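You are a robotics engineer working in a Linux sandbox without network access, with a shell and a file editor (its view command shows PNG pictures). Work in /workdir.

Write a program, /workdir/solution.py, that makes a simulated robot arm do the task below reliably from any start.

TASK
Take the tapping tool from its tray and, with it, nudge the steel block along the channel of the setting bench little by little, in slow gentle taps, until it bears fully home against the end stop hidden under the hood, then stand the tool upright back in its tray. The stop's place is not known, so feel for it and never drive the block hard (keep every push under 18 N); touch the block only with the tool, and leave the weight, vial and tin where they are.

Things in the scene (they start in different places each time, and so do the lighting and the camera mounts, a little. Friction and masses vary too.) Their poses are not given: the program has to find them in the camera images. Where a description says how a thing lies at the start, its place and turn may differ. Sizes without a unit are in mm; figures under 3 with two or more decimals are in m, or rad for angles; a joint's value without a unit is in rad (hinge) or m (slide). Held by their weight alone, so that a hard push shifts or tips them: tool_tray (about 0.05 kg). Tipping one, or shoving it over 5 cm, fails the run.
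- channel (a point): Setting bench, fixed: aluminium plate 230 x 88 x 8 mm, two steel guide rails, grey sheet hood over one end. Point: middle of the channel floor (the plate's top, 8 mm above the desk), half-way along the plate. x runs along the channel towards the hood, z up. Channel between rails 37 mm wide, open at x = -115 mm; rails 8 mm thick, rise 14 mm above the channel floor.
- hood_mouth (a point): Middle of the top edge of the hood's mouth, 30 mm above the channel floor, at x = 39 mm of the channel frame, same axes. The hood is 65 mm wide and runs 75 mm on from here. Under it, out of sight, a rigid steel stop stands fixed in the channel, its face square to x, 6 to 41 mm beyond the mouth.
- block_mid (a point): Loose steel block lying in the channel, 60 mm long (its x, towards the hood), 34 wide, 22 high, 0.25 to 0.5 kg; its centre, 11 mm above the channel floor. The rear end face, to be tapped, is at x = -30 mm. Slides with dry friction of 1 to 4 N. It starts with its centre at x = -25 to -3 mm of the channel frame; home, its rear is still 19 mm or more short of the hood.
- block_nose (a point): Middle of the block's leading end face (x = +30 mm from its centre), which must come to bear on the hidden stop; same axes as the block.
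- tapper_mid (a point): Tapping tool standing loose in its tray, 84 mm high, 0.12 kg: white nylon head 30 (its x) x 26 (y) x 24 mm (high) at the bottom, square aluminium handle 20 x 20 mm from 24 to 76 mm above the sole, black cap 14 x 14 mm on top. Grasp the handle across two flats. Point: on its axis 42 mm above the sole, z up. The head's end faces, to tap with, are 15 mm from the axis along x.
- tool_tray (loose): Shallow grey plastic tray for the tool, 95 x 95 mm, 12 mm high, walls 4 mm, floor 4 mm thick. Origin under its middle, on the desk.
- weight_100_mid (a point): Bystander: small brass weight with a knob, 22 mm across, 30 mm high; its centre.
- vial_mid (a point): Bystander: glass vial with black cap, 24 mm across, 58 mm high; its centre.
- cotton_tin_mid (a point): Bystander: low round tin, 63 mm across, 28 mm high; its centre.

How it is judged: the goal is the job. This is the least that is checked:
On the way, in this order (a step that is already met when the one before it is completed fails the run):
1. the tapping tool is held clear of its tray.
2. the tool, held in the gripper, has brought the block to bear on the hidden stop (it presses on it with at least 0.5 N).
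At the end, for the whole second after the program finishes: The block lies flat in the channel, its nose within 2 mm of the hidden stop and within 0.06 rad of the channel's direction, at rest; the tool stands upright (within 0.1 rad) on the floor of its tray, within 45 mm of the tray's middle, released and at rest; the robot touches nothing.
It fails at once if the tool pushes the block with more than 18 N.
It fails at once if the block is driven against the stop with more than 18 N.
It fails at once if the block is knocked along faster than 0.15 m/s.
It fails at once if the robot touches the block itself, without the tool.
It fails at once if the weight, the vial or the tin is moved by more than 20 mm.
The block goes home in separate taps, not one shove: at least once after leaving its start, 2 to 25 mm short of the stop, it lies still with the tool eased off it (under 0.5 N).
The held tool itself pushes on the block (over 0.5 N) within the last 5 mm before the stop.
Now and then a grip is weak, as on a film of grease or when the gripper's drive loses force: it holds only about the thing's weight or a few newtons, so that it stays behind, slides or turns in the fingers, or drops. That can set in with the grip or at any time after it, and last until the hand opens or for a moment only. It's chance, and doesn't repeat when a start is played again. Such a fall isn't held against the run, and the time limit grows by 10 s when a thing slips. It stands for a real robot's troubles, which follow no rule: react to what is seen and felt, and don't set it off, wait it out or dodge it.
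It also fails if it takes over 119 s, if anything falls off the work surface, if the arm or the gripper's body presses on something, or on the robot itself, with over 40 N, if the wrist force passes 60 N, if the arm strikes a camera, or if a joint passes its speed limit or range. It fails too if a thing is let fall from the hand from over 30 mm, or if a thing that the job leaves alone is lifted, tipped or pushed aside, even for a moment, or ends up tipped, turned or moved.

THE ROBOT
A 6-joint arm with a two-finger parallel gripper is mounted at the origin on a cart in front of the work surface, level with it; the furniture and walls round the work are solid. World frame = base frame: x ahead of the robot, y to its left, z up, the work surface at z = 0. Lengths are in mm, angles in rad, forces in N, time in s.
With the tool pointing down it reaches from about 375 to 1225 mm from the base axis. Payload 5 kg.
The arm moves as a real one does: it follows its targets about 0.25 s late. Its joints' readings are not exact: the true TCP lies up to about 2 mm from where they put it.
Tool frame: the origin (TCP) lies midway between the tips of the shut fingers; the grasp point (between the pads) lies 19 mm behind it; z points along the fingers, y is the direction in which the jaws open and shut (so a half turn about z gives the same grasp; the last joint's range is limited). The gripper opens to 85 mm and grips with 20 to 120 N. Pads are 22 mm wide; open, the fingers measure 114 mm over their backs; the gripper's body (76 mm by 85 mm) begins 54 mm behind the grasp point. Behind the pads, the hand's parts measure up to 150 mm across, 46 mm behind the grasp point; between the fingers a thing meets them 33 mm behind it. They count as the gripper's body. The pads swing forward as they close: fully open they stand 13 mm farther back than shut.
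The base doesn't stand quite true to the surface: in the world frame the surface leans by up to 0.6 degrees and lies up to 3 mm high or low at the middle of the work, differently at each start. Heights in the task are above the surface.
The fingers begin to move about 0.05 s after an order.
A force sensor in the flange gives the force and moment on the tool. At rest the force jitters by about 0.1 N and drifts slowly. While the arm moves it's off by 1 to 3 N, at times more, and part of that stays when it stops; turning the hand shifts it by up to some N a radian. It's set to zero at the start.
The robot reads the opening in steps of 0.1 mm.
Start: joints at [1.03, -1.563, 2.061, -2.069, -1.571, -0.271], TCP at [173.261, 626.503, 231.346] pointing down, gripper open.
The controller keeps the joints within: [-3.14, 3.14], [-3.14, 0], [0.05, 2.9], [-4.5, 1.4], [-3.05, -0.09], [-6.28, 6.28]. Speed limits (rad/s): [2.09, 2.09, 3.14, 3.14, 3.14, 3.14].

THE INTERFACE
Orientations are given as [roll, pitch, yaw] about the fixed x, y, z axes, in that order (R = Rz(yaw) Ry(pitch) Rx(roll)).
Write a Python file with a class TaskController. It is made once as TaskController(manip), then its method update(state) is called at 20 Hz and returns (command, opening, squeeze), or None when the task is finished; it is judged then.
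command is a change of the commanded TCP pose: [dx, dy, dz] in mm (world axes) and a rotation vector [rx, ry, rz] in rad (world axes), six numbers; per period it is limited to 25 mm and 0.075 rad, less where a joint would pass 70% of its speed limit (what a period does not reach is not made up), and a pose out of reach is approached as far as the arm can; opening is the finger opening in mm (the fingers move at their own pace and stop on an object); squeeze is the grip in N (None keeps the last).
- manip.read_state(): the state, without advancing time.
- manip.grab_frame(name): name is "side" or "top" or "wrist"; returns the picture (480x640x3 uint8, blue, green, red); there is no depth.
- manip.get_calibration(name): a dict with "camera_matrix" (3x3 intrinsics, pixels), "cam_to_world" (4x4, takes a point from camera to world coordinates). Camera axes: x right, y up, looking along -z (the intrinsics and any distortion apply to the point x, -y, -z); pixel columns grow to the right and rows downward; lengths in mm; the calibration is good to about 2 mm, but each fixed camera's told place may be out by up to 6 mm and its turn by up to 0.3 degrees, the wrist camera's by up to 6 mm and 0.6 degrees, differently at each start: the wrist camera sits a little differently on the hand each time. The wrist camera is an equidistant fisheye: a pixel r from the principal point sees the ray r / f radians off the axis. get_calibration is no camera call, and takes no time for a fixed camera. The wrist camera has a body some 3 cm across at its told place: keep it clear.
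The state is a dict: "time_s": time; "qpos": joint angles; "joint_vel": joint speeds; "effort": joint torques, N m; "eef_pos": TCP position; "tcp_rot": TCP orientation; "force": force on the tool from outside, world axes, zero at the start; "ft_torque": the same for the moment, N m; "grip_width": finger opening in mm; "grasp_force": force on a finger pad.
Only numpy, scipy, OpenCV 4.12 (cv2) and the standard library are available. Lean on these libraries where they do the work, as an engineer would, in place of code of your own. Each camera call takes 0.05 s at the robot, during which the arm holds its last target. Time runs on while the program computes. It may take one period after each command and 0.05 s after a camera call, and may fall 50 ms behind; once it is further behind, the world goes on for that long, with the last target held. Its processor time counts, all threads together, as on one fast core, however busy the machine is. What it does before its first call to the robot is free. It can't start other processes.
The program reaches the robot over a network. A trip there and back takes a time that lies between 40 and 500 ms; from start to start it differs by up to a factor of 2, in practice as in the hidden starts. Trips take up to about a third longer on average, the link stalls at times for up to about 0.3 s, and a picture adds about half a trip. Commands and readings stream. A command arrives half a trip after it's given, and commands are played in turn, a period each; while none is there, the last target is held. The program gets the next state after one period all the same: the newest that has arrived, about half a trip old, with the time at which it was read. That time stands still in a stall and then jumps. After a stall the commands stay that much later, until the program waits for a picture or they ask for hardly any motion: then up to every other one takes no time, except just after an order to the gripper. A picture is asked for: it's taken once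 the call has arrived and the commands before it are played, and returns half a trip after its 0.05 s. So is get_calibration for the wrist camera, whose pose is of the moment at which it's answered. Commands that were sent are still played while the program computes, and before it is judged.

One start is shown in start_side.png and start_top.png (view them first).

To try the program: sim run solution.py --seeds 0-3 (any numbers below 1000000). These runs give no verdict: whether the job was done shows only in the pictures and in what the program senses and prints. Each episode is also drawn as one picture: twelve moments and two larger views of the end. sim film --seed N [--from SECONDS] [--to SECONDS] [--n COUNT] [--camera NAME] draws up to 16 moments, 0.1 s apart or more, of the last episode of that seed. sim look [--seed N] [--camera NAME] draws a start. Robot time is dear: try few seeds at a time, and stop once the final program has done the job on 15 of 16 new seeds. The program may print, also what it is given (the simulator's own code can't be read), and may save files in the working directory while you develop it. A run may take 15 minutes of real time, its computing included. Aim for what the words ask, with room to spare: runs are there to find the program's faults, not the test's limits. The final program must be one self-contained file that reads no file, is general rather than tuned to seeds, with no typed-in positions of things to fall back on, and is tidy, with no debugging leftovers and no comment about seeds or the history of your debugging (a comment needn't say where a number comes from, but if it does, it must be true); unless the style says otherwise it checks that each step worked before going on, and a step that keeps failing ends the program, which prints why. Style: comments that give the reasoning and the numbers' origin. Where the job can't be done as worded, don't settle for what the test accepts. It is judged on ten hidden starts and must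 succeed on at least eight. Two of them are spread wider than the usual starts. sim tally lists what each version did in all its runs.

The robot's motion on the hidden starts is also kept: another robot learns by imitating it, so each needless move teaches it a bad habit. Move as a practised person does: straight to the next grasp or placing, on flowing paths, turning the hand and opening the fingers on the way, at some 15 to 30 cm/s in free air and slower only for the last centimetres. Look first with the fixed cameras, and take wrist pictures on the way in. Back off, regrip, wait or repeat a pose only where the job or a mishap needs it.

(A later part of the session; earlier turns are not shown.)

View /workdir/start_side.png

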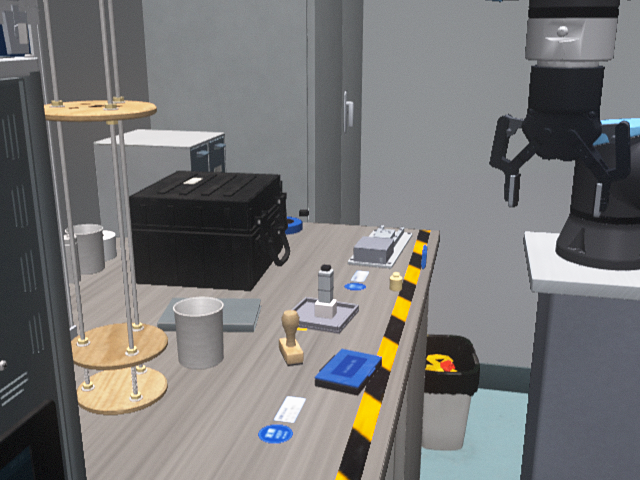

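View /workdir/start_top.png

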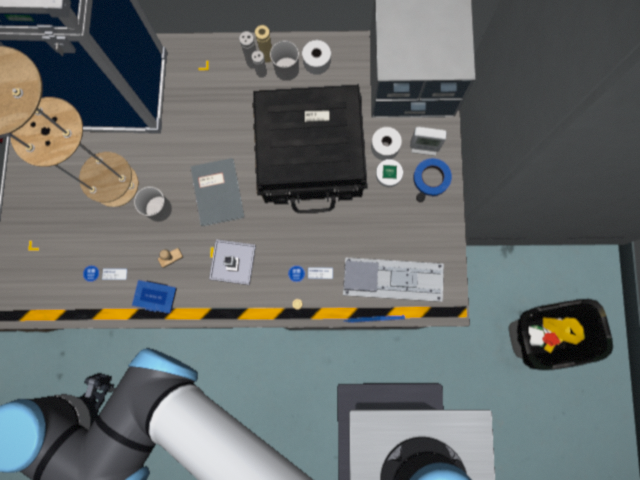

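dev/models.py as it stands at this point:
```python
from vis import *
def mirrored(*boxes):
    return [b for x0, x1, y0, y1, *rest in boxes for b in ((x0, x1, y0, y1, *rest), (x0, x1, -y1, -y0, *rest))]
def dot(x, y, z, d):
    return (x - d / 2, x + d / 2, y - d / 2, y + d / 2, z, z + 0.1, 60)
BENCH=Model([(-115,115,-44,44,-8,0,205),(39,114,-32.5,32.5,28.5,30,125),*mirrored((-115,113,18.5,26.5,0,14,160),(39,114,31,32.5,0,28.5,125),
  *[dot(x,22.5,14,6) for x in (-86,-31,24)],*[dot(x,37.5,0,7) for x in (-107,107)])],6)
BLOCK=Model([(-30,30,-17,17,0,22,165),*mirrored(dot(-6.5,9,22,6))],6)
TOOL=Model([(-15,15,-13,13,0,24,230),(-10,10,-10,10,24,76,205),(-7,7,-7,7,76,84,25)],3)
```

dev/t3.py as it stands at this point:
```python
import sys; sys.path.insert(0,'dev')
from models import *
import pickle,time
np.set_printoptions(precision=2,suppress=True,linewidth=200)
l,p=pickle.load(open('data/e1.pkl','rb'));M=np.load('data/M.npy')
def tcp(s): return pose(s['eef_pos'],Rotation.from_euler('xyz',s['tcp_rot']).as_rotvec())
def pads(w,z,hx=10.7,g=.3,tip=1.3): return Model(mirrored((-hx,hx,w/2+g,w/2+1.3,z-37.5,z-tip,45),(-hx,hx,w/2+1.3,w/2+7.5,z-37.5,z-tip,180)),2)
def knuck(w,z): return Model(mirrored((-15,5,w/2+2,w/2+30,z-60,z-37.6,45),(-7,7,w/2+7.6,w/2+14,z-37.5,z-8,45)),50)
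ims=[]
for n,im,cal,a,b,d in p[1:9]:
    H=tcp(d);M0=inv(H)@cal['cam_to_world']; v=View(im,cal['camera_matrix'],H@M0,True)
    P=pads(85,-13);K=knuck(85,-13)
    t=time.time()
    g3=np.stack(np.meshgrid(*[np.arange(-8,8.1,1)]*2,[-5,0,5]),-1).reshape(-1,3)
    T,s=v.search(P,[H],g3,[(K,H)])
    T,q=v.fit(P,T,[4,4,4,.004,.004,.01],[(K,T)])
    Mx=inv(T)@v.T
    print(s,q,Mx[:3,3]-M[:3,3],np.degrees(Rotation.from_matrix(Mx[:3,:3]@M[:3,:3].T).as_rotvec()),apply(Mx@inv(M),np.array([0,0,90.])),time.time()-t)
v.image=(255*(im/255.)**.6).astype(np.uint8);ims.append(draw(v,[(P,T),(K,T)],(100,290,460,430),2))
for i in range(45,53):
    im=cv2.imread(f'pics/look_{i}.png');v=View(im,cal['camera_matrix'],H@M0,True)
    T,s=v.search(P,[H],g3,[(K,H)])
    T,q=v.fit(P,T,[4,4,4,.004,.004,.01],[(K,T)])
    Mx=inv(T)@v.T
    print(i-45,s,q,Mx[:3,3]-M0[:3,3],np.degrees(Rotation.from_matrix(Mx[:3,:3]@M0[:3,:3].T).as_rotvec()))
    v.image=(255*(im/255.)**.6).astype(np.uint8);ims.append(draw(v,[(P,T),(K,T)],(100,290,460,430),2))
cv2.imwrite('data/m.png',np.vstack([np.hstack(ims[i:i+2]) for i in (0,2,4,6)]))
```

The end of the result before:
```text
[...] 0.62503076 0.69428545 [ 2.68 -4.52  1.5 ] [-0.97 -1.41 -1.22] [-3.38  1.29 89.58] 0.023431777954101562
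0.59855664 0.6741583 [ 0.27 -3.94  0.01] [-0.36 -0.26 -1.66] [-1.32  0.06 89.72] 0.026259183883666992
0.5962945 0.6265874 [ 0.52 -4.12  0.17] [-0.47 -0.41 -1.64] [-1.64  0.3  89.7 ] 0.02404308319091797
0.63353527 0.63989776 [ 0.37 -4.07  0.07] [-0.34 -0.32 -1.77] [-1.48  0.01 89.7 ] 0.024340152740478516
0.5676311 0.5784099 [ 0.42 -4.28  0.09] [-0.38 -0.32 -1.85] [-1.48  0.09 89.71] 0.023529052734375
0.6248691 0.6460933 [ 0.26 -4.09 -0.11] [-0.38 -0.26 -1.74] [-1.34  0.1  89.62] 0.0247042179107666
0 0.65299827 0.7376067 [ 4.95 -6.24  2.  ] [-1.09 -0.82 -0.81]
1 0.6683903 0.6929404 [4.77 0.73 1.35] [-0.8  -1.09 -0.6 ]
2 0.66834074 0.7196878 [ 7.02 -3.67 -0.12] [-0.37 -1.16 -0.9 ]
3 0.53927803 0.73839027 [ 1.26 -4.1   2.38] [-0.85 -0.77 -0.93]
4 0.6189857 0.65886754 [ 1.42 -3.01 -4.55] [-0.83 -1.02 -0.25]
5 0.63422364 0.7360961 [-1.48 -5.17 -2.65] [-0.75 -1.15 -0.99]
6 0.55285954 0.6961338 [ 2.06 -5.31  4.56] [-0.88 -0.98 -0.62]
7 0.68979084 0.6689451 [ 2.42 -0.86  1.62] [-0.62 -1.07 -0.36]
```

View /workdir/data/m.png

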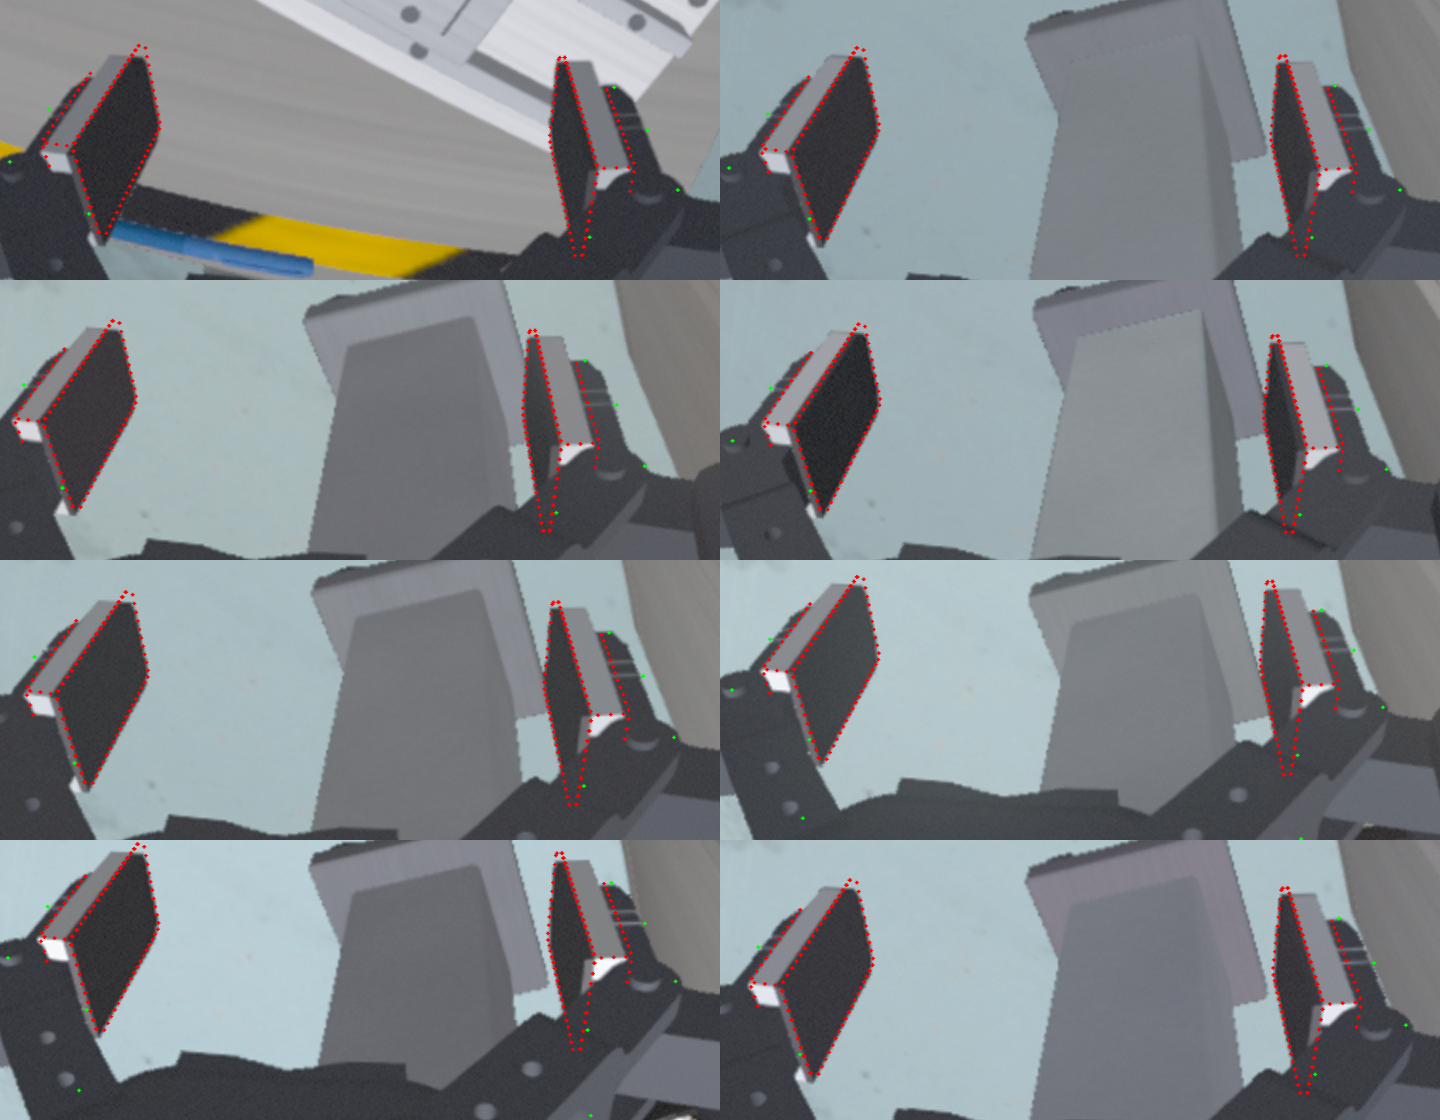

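```bash
cd /workdir; for s in $(seq 8 23); do sim look --seed $s --camera wrist >/dev/null; done
cat > dev/t4.py <<'E'
import sys; sys.path.insert(0,'dev')
from models import *
import pickle,time
np.set_printoptions(precision=2,suppress=True,linewidth=200)
l,p=pickle.load(open('data/e1.pkl','rb'));M=np.load('data/M.npy')
def tcp(s): return pose(s['eef_pos'],Rotation.from_euler('xyz',s['tcp_rot']).as_rotvec())
n,im,cal,a,b,d=p[2];H=tcp(d);M0=inv(H)@cal['cam_to_world']
# explicit segments: g=(hx, inner, mid, outer, tip, back)
def segs(g):
    hx,yi,ym,yo,zt,zb=g;S=[]
    for s in(1,-1):
        S+=[((hx,s*ym,zb+2),(hx,s*ym,zt-2),(0,s,0)),((hx,s*yo,zb+2),(hx,s*yo,zb+18),(0,-s,0)),
            ((hx,s*(ym+1),zb),(hx,s*(yo-1),zb),(-1,0,0)),((-hx,s*yi,zt-3),(-hx,s*yi,zt-15),(0,-s,0)),
            ((hx-4,s*yi,zt),(-hx+4,s*yi,zt),(0,-s,0)),((hx,s*(yi+.3),zt),(hx,s*(ym),zt),(0,0,1))]
    P=[];D=[];B=[]
    for a,b,br in S:
        a=np.array(a,float);b=np.array(b,float)
        for t in np.linspace(0,1,5):P.append(a+(b-a)*t);D.append((b-a)/np.linalg.norm(b-a));B.append(br)
    return np.array(P),np.array(D),np.array(B)
V=[View(cv2.imread(f'pics/look_{i}.png'),cal['camera_matrix'],M0,True) for i in range(45,69)]
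def pads(w,z,hx=10.7,g=.3,tip=2): return Model(mirrored((-hx,hx,w/2+g,w/2+1.3,z-37.5,z-tip,45),(-hx,hx,w/2+1.3,w/2+7.5,z-37.5,z-tip,180)),2)
g3=np.stack(np.meshgrid(*[np.arange(-8,8.1,1)]*2,[-5,0,5]),-1).reshape(-1,3)
xs=[]
for v in V:
    v.T=H@M0;T,s=v.search(pads(85,-13),[H],g3);T,q=v.fit(pads(85,-13),T,[4,4,4,0,0,0]);xs.append(np.r_[(inv(T)@v.T)[:3,3]-M0[:3,3],0,0,0])
g0=np.array([11,42.7,43.8,50,-14.5,-50.5]);g=g0.copy();xs=np.array(xs)
def cam(x): T=M0@pose((0,0,0),x[3:]);T[:3,3]+=x[:3];return T
for reach in (3,2,1.5):
    O=[]
    for v,x in zip(V,xs):
        v.T=cam(x);P,D,B=segs(g);uv=v.project(P);t=v.project(P+D)-uv;n=t[:,::-1]*[1,-1];n/=np.linalg.norm(n,axis=1)[:,None]
        n*=np.sign(((v.project(P+B)-uv)*n).sum(1))[:,None];O.append((n,)+v.match(uv,n,reach))
    def res(y,full=False):
        P=segs(y[:6])[0];o=[]
        for v,x,(n,h,f) in zip(V,y[6:].reshape(-1,6),O):
            v.T=cam(x);o.append(((v.project(P)-h)*n).sum(1)*f)
        if full:return np.array(o)
        return np.r_[np.concatenate(o),(y[6:].reshape(-1,6)/[3,3,3,.005,.005,.005]).ravel()*.3,(y[:6]-g0)*[1,1,.1,.1,.1,.1]]
    r=least_squares(res,np.r_[g,xs.ravel()],loss='soft_l1',f_scale=.4,x_scale='jac',max_nfev=20);g=r.x[:6];xs=r.x[6:].reshape(-1,6)
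    print(g,np.median(abs(r.fun)))
print(xs*[1,1,1,57,57,57]);print(xs.mean(0)*[1,1,1,57,57,57]);print(res(r.x,True).mean(0).reshape(-1,5))
print(apply(cam(xs[0])@inv(M),np.array([[0,0,0],[0,0,90.]])))
E
python3 dev/t4.py
```

```text
[ 10.82  42.52  44.    49.14 -15.38 -50.96] 0.04981718012752523
[ 10.87  42.6   44.03  49.15 -14.87 -51.94] 0.07280473202829606
[ 10.88  42.59  44.02  49.11 -14.94 -52.06] 0.07920314125518832
[[ 2.23 -3.39  0.3   0.42 -0.45 -0.25]
 [ 2.    3.35 -0.31  0.1  -0.12 -0.19]
 [ 4.06 -1.07 -1.84  0.15  0.17  0.3 ]
 [-0.8  -1.22  1.25  0.07 -0.22 -0.09]
 [-1.81 -0.64 -6.48  0.45 -0.1  -0.3 ]
 [-4.21 -2.03 -4.11  0.05  0.    0.22]
 [-0.81 -2.81  2.63  0.38 -0.22 -0.14]
 [-0.69  1.59 -0.29  0.34  0.1  -0.26]
 [ 1.27  1.71 -0.02  0.03  0.13  0.36]
 [ 0.1  -2.57  0.66 -0.11  0.14  0.01]
 [ 3.37  2.62 -4.02  0.11 -0.29 -0.18]
 [ 4.16 -1.16 -3.31  0.31  0.42  0.16]
 [-2.53 -0.78  2.27  0.13 -0.27  0.05]
 [ 0.37 -3.02  1.65 -0.17  0.22  0.16]
 [ 2.58 -2.61  0.08 -0.06 -0.26  0.03]
 [-1.91  4.07  1.87  0.34 -0.32  0.04]
 [ 2.67  0.63  1.93  0.09  0.09  0.17]
 [-3.71  0.49  2.4  -0.01  0.09  0.4 ]
 [ 3.16 -1.84  3.14 -0.06 -0.11  0.29]
 [ 1.91  1.97 -0.89 -0.18 -0.13  0.41]
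 [-1.42 -1.41  0.38  0.52 -0.29 -0.1 ]
 [-1.8   0.09  0.32 -0.13  0.3   0.04]
 [ 2.32 -0.97 -3.05  0.03  0.06 -0.18]
 [ 0.4  -1.17  3.28  0.29  0.02  0.27]]
[ 0.46 -0.42 -0.09  0.13 -0.04  0.05]
[[-0.11 -0.06 -0.05 -0.05  0.33]
 [-0.06 -0.02 -0.06 -0.05  0.02]
 [-0.08 -0.08 -0.07  0.03  0.29]
 [ 0.07 -0.08 -0.01  0.05 -0.08]
 [ 0.05 -0.09  0.02  0.03 -0.02]
 [ 0.    0.    0.    0.    0.  ]
 [ 0.03 -0.01  0.03 -0.01  0.57]
 [ 0.03  0.07  0.01  0.04  0.07]
 [-0.   -0.04 -0.09 -0.03  0.15]
 [ 0.31 -0.04 -0.07 -0.05 -0.08]
 [ 0.05 -0.06 -0.03 -0.04  0.05]
 [ 0.    0.    0.    0.    0.  ]]
[[-0.9  -0.44  0.34]
 [-0.61 -0.17 90.34]]
```

```bash
cd /workdir; cat > dev/t5.py <<'E'
import sys; sys.path.insert(0,'dev')
from models import *
import pickle,time
from scipy.ndimage import maximum_filter
np.set_printoptions(precision=2,suppress=True,linewidth=200)
cal=pickle.load(open('data/c0_0.pkl','rb'))['top'][1]
def plan(view,z,step,image=None):
    xs,ys=np.arange(330,900,step),np.arange(-250,800,step)
    P=np.stack(np.meshgrid(xs,ys,[float(z)],indexing='ij'),-1)[:,:,0]
    uv=view.project(P).astype(np.float32)
    return P,cv2.remap(view.grey if image is None else image,uv[...,0],uv[...,1],cv2.INTER_LINEAR,borderMode=cv2.BORDER_REPLICATE)
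def slopes(im):
    g=np.dstack([cv2.Sobel(im,cv2.CV_32F,*o)/8 for o in ((1,0),(0,1))])
    return g/np.sqrt((g*g).sum(2,keepdims=True)+6**2)
def templates():
    g=grid(132,4); n=67; out=[]
    for yaw in np.radians(np.arange(0,180,5)):
        eye=Z*1e5; d=g-eye; d/=np.linalg.norm(d,axis=1)[:,None]
        dep,sh=BENCH.cast(pose(rotvec=Z*yaw),eye,d)
        im=np.where(np.isfinite(dep),np.where(sh>140,205,135),115).reshape(n,n).T.astype(np.float32)
        out.append((yaw,slopes(cv2.GaussianBlur(im,(0,0),.8))))
    return out
TP=templates()
def peaks(r,n,size):
    i=np.argwhere(r==maximum_filter(r,size)); return i[np.argsort(-r[tuple(i.T)])[:n]]
def bench(v):
    P,im=plan(v,8,4); s=cv2.copyMakeBorder(slopes(im),33,33,33,33,cv2.BORDER_CONSTANT)
    R=np.array([cv2.matchTemplate(s,t,cv2.TM_CCORR) for _,t in TP]); out=[]
    for i,j in peaks(R.max(0),2,25):
        yaw=TP[R[:,i,j].argmax()][0]
        for f in (0,np.pi):
            T,_=v.search(BENCH,[pose(P[i,j],Z*(yaw+f))],grid(15,2.5))
            T,q=v.fit(BENCH,T,[6,6,0,0,0,.06],reaches=(3,1.5)); out.append((q,T))
    out.sort(key=lambda a:-a[0]); return out
def tool(v):
    P,im=plan(v,82,2,v.image.max(2).astype(np.float32))
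    im=cv2.GaussianBlur(im,(0,0),.8)
    r=cv2.morphologyEx(im,cv2.MORPH_BLACKHAT,np.ones((9,9)))*(im<100)
    r=cv2.GaussianBlur(r,(0,0),1.5)
    out=[]
    for i,j in peaks(r,16,15):
        p=P[i,j]*[1,1,0]+4*Z
        c=np.round(v.project(p+45*Z)).astype(int)
        if not(20<c[0]<620 and 20<c[1]<460): continue
        px=c+grid(13,1)[:,:2]; best=(-1,)
        for yaw in np.radians(np.arange(45,135,22.5)):
            T=pose(p,Z*yaw)
            t=cv2.GaussianBlur(v.render([(TOOL,T)],px,130)[1].reshape(27,27).astype(np.float32),(0,0),1.)
            m=cv2.matchTemplate(v.grey[c[1]-15:c[1]+16,c[0]-15:c[0]+16],t,cv2.TM_CCOEFF_NORMED).max()
            if m>best[0]:best=(m,T)
        out.append(best+(len(out),))
    out.sort(key=lambda a:-a[0]);return out
ims=[]
for k in range(40):
    v=View(cv2.imread(f'pics/look_{k+5}.png'),cal['camera_matrix'],cal['cam_to_world'],False)
    t=time.time();b=bench(v);t1=time.time();o=tool(v);T,q=v.fit(TOOL,o[0][1],[3,3,0,0,0,.2],reaches=(2,1.5))
    print(k,np.array([a[0] for a in b]),b[0][1][:2,3],round(yaw_of(b[0][1]),2),'|',np.array([a[0] for a in o[:3]]),o[0][2],T[:2,3],round(yaw_of(o[0][1]),2),round(yaw_of(T),2),round(q,2),np.array([t1-t,time.time()-t1]))
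E
python3 dev/t5.py
```

```text
0 [0.65 0.23 0.2  0.15] [524.65  30.02] 1.22 | [0.83 0.64 0.61] 1 [491.15 396.44] 1.57 1.55 0.73 [0.17 0.05]
1 [0.58 0.2  0.19 0.03] [555.78 226.1 ] 1.9 | [0.89 0.7  0.6 ] 1 [515.53 426.94] 1.96 2.0 0.58 [0.17 0.05]
2 [0.57 0.26 0.22 0.2 ] [489.5  178.52] 1.31 | [0.78 0.65 0.59] 4 [506.74 443.24] 1.57 1.78 0.74 [0.16 0.05]
3 [0.48 0.3  0.17 0.17] [536.86  26.81] 1.64 | [0.73 0.61 0.55] 6 [471.14 408.47] 1.57 1.67 0.54 [0.16 0.05]
4 [0.59 0.43 0.31 0.26] [480.65 164.49] 1.3 | [0.8  0.65 0.56] 1 [473.47 416.28] 1.57 1.52 0.51 [0.16 0.05]
5 [0.52 0.25 0.21 0.14] [477.52 196.71] 1.45 | [0.74 0.74 0.69] 2 [479.18 437.53] 1.96 2.01 0.53 [0.16 0.05]
6 [0.55 0.22 0.21 0.16] [552.87 118.54] 1.46 | [0.78 0.63 0.6 ] 1 [486.9  329.12] 1.57 1.72 0.5 [0.16 0.05]
7 [0.54 0.25 0.23 0.17] [482.73  63.38] 1.39 | [0.81 0.66 0.57] 3 [460.61 323.65] 1.18 1.49 0.26 [0.16 0.05]
8 [0.58 0.33 0.22 0.16] [487.67 198.78] 1.8 | [0.68 0.68 0.65] 15 [622.17  23.82] 1.96 1.93 0.08 [0.16 0.05]
9 [0.42 0.27 0.2  0.15] [525.42  34.52] 1.88 | [0.63 0.61 0.58] 8 [390.6  708.64] 1.57 1.79 0.1 [0.16 0.05]
10 [0.53 0.23 0.2  0.09] [516.24  88.83] 1.34 | [0.88 0.74 0.61] 3 [414.1  454.17] 0.79 0.66 0.61 [0.17 0.05]
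11 [0.57 0.35 0.22 0.19] [493.33 181.21] 1.35 | [0.75 0.64 0.55] 1 [471.9  471.74] 1.18 1.4 0.61 [0.16 0.05]
12 [0.57 0.31 0.21 0.14] [470.13  94.54] 1.31 | [0.83 0.73 0.64] 2 [441.13 340.34] 1.18 1.23 0.55 [0.15 0.05]
13 [0.43 0.33 0.33 0.19] [497.04  30.95] 1.71 | [0.85 0.62 0.57] 1 [464.02 448.16] 1.96 1.7 0.64 [0.16 0.05]
14 [0.55 0.26 0.23 0.21] [546.58 132.63] 1.85 | [0.82 0.7  0.6 ] 8 [413.13 352.84] 1.18 1.19 0.49 [0.16 0.05]
15 [0.52 0.23 0.19 0.05] [478.06 105.75] 1.26 | [0.75 0.65 0.58] 7 [448.59 361.79] 1.57 1.47 0.39 [0.16 0.05]
16 [0.51 0.21 0.19 0.17] [521.5  151.44] 1.46 | [0.87 0.62 0.53] 1 [510.22 386.24] 1.96 2.13 0.7 [0.16 0.05]
17 [0.6  0.34 0.28 0.23] [551.2  123.18] 1.49 | [0.77 0.54 0.54] 2 [432.52 474.92] 1.18 1.23 0.6 [0.16 0.05]
18 [0.62 0.36 0.26 0.19] [549.21  39.31] 1.29 | [0.77 0.6  0.59] 3 [460.67 401.19] 1.18 1.36 0.6 [0.17 0.05]
19 [0.55 0.33 0.23 0.11] [501.58  56.97] 1.28 | [0.89 0.82 0.66] 1 [474.65 332.79] 1.57 1.6 0.61 [0.17 0.05]
20 [0.52 0.23 0.23 0.1 ] [515.34 142.81] 1.25 | [0.72 0.72 0.6 ] 12 [614.12  75.78] 0.79 0.97 0.04 [0.16 0.05]
21 [0.52 0.24 0.2  0.14] [464.8   92.96] 1.25 | [0.8  0.71 0.62] 4 [431.33 351.95] 1.57 1.47 0.4 [0.17 0.05]
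22 [0.57 0.26 0.21 0.19] [530.31  74.04] 1.27 | [0.84 0.66 0.62] 1 [451.66 335.16] 1.57 1.78 0.41 [0.17 0.05]
23 [0.55 0.45 0.33 0.26] [499.52 247.82] 1.27 | [0.75 0.63 0.59] 2 [482.98 476.16] 1.18 1.21 0.32 [0.16 0.05]
24 [0.52 0.28 0.21 0.14] [549.8   20.52] 1.57 | [0.73 0.67 0.61] 13 [631.33  22.21] 1.96 1.98 0.08 [0.16 0.05]
25 [0.54 0.21 0.17 0.14] [551.61 100.81] 1.45 | [0.78 0.77 0.64] 1 [447.95 461.98] 1.57 1.5 0.39 [0.16 0.05]
26 [0.59 0.34 0.22 0.04] [444.77 152.92] 1.72 | [0.81 0.73 0.65] 1 [519.84 376.17] 1.57 1.82 0.6 [0.17 0.05]
27 [0.4  0.28 0.21 0.16] [545.69  56.79] 1.52 | [0.87 0.81 0.66] 1 [523.59 384.31] 1.57 1.51 0.61 [0.17 0.05]
28 [0.55 0.21 0.2  0.  ] [508.56 119.6 ] 1.61 | [0.88 0.66 0.6 ] 1 [422.3  347.11] 1.18 1.23 0.48 [0.17 0.05]
29 [0.55 0.29 0.24 0.2 ] [469.53 132.  ] 1.4 | [0.9  0.62 0.57] 2 [455.73 409.88] 1.18 1.38 0.62 [0.17 0.05]
30 [0.46 0.28 0.23 0.19] [457.81 161.38] 1.62 | [0.84 0.71 0.62] 5 [520.92 391.53] 1.96 2.1 0.49 [0.17 0.06]
31 [0.38 0.25 0.19 0.12] [465.08  48.89] 1.54 | [0.68 0.66 0.58] 15 [549.27 344.88] 1.57 1.59 0.57 [0.2  0.06]
32 [0.6  0.46 0.31 0.25] [483.17 220.87] 1.45 | [0.75 0.67 0.57] 1 [447.51 469.54] 1.18 1.43 0.53 [0.19 0.05]
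33 [0.46 0.32 0.21 0.17] [443.1   14.06] 1.4 | [0.88 0.6  0.59] 1 [420.17 358.07] 1.96 2.16 0.65 [0.18 0.05]
34 [0.43 0.25 0.21 0.2 ] [528.14  48.  ] 1.7 | [0.85 0.65 0.56] 1 [449.04 404.42] 1.57 1.67 0.53 [0.18 0.05]
35 [0.5  0.27 0.21 0.21] [514.88 116.45] 1.88 | [0.89 0.63 0.56] 1 [527.98 302.6 ] 1.18 1.43 0.62 [0.18 0.05]
36 [0.54 0.22 0.21 0.21] [530.97 154.48] 1.51 | [0.8  0.61 0.58] 1 [431.3 332.4] 1.57 1.42 0.48 [0.18 0.05]
37 [ 0.47  0.23  0.2  -0.03] [550.78  99.55] 1.74 | [0.88 0.78 0.66] 1 [433.27 373.5 ] 1.96 2.24 0.66 [0.17 0.05]
38 [0.52 0.25 0.19 0.12] [453.17  92.95] 1.66 | [0.7  0.66 0.57] 2 [466.17 417.12] 1.96 1.97 0.52 [0.17 0.05]
39 [0.55 0.28 0.24 0.22] [569.43  27.2 ] 1.45 | [0.78 0.6  0.58] 2 [441.   483.65] 0.79 0.76 0.58 [0.17 0.05]
```

```bash
cd /workdir; cat > dev/exp2.py <<'E'
import numpy as np, cv2, pickle
from scipy.spatial.transform import Rotation as Ro
def down(y): return Ro.from_euler('xyz',[np.pi,0,y])
TURN=0.0
class TaskController:
    def __init__(s,m): s.m=m; s.g=None; s.log=[]; s.pics=[]; s.op=85; s.sq=80; s.tag=''
    def update(s,st):
        s.st=st
        if s.g is None:
            s.p=st['eef_pos'].copy(); s.r=Ro.from_euler('xyz',st['tcp_rot']); s.g=s.run()
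        c=next(s.g,None)
        s.log.append((st,s.p.copy(),s.tag))
        if c is None: pickle.dump((s.log,s.pics),open('/workdir/data/e2_%d.pkl'%(TURN!=0),'wb'))
        return c
    def go(s,p,r,T):
        n=int(T*20);p0,r0=s.p.copy(),s.r;w=(r*r0.inv()).as_rotvec()
        for i in range(1,n+1):
            t=i/n;t=t*t*(3-2*t)
            q=p0+(p-p0)*t;rr=Ro.from_rotvec(w*t)*r0
            c=np.r_[q-s.p,(rr*s.r.inv()).as_rotvec()];s.p,s.r=q,rr
            yield c,s.op,s.sq
    def wait(s,T):
        for i in range(int(T*20)): yield np.zeros(6),s.op,s.sq
    def pic(s,n='wrist'):
        a=s.m.read_state();im=s.m.grab_frame(n);b=s.m.read_state();c=s.m.get_calibration(n)
        s.pics.append((n,im,c,a,b,s.m.read_state()))
    def run(s):
        t=np.array([487,394.8,0]);ty=1.55+TURN;b=np.array([522.36,29.53,8.66]);by=np.radians(70.95);ex=np.array([np.cos(by),np.sin(by),0]);Z=np.array([0,0,1.])
        by+=TURN
        yield from s.go(t+120*Z,down(ty),2.5); s.op=50
        yield from s.go(t+43*Z,down(ty),1.2); yield from s.wait(.4); s.op=0; s.tag='close'
        yield from s.wait(1.);s.pic(); s.tag='lift'
        yield from s.go(t+110*Z,down(ty),1); s.tag='carry'
        yield from s.go(b-70*ex+95*Z,down(by),2.8); yield from s.wait(.5); s.pic()
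        yield from s.go(b-63*ex+45*Z,down(by),1.2); yield from s.wait(1.); s.pic()
        f0=s.st['force'].copy(); s.tag='push'; x=-63; F=[]
        while x<36:
            v=.3 if x<-2 else .08
            x+=v; s.p=s.p+ex*v; yield np.r_[ex*v,0,0,0],s.op,s.sq
            F.append(-(s.st['force']-f0)@ex)
            if np.mean(F[-3:])>8: break
        s.tag='hold'; yield from s.wait(1.5)
        s.tag='back'; yield from s.go(s.p-3*ex,s.r,1.5); yield from s.wait(.7); s.pic()
        s.tag='tap'
        for k in (2.5,3):
            yield from s.go(s.p+k*ex,s.r,.3); yield from s.wait(1);yield from s.go(s.p-k*ex,s.r,.2); yield from s.wait(1)
        s.pic()
E
sed 's/^TURN=0.0/TURN=-np.pi\/2/' dev/exp2.py > dev/exp2b.py
sim run dev/exp2.py --seeds 0; sim run dev/exp2b.py --seeds 0
cat > dev/plot.py <<'E'
import cv2,numpy as np
def plot(t,ys,W=1700,H=260,names=''):
    im=np.full((H,W,3),255,np.uint8);t=np.array(t);ys=np.atleast_2d(np.array(ys,float));lo,hi=ys.min(),ys.max()+1e-6
    fx=lambda x:(50+(x-t.min())/(np.ptp(t))*(W-60));fy=lambda y:(H-20-(y-lo)/(hi-lo)*(H-30))
    for y in np.linspace(lo,hi,6): cv2.line(im,(50,int(fy(y))),(W,int(fy(y))),(220,)*3);cv2.putText(im,'%.2f'%y,(0,int(fy(y))+4),0,.4,(0,0,0))
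    for x in np.linspace(t.min(),t.max(),15): cv2.putText(im,'%.1f'%x,(int(fx(x))-10,H-4),0,.4,(0,0,0))
    for y,c in zip(ys,[(0,0,220),(0,150,0),(220,0,0),(0,0,0)]): cv2.polylines(im,[np.c_[fx(t),fy(y)].astype(np.int32)],False,c,1,cv2.LINE_AA)
    cv2.putText(im,names,(70,20),0,.5,(0,0,0));return im
E
cat > dev/t6.py <<'E'
import sys; sys.path.insert(0,'dev')
from plot import *; import pickle
o=[];P=[]
by=np.radians(70.95);ex=np.array([np.cos(by),np.sin(by),0]);ey=np.cross([0,0,1],ex);b=np.array([522.36,29.53,8.66])
for k in (0,1):
    l,p=pickle.load(open(f'data/e2_{k}.pkl','rb'))
    t=[s['time_s'] for s,_,_ in l];F=np.array([s['force'] for s,_,_ in l])
    o.append(plot(t,[F@ex,F@ey,F[:,2]],names='F'))
    o.append(plot(t,[[s['grasp_force'] for s,_,_ in l],[s['grip_width'] for s,_,_ in l]],H=120))
    x=np.array([(s['eef_pos']-b)@ex for s,_,_ in l]);c=np.array([(q-b)@ex for _,q,_ in l]);m=np.array(t)>t[-1]-12
    o.append(plot(np.array(t)[m],[x[m]-x[m].max(),c[m]-x[m].max(),-(F@ex-(F@ex)[-1])[m]/2],H=330,names='x cmd F/2'))
    P.append(np.hstack([q[1] for q in p[:4]][1:]));print(x[m].max(),l[-1][0])
cv2.imwrite('data/m.png',np.vstack(o));cv2.imwrite('data/m2.png',np.vstack(P))
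E
python3 dev/t6.py
```

View /workdir/data/m.png

View /workdir/data/m2.png

```text
seed 0: ran (36.34 s)
  peaks (forces smoothed over 0.04 s; joint_speed as a share of its limit): {'wrist_N': 23.1, 'joint_speed': 0.22}
seed 0 drawn, picture: /workdir/pics/film_3_0.png
1 run
seed 0: ran (36.65 s)
  peaks (forces smoothed over 0.04 s; joint_speed as a share of its limit): {'wrist_N': 19.36, 'joint_speed': 0.22}
seed 0 drawn, picture: /workdir/pics/film_4_0.png
1 run
-1.8126197305485086 {'time_s': 34.225, 'qpos': array([-0.28998121, -1.53733059,  2.44524412, -2.47849285, -1.57078917,
       -1.52820952]), 'joint_vel': array([-4.82917477e-05, -1.41467524e-04,  7.93605250e-04, -4.06437160e-04,
        1.38246499e-03, -1.52771704e-04]), 'effort': array([-2.15769191e-01, -3.38138810e+01, -3.09606797e+01, -4.26717319e+00,
       -1.38830181e-02,  2.30379210e-03]), 'eef_pos': array([521.05500636,  26.10449883,  53.60627833]), 'tcp_rot': array([-3.14137554e+00,  2.09070051e-06,  1.23822831e+00]), 'force': array([ 0.58897911, -0.06859472, -0.93671669]), 'ft_torque': array([-0.00637726, -0.01518869, -0.0054881 ]), 'grasp_force': 78.05143117904663, 'grip_width': 19.126}
-1.2321785708714679 {'time_s': 34.375, 'qpos': array([-0.28914561, -1.53707385,  2.44498304, -2.47856442, -1.57083047,
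        0.04341341]), 'joint_vel': array([-1.30003359e-03, -1.92018676e-03,  2.97594191e-04,  1.05938671e-03,
       -1.10831012e-03,  1.22352886e-05]), 'effort': array([ -0.3316529 , -33.88074961, -30.85068506,  -4.24724573,
        -0.04383321,   0.03847228]), 'eef_pos': array([521.20332943,  26.47672671,  53.6116221 ]), 'tcp_rot': array([ 3.14155242e+00,  1.39480322e-04, -3.32559012e-01]), 'force': array([  6.77737395, -10.17093369,  -1.0602301 ]), 'ft_torque': array([-0.35660362, -0.22172375, -0.11471741]), 'grasp_force': 79.3253231048584, 'grip_width': 19.126}
```

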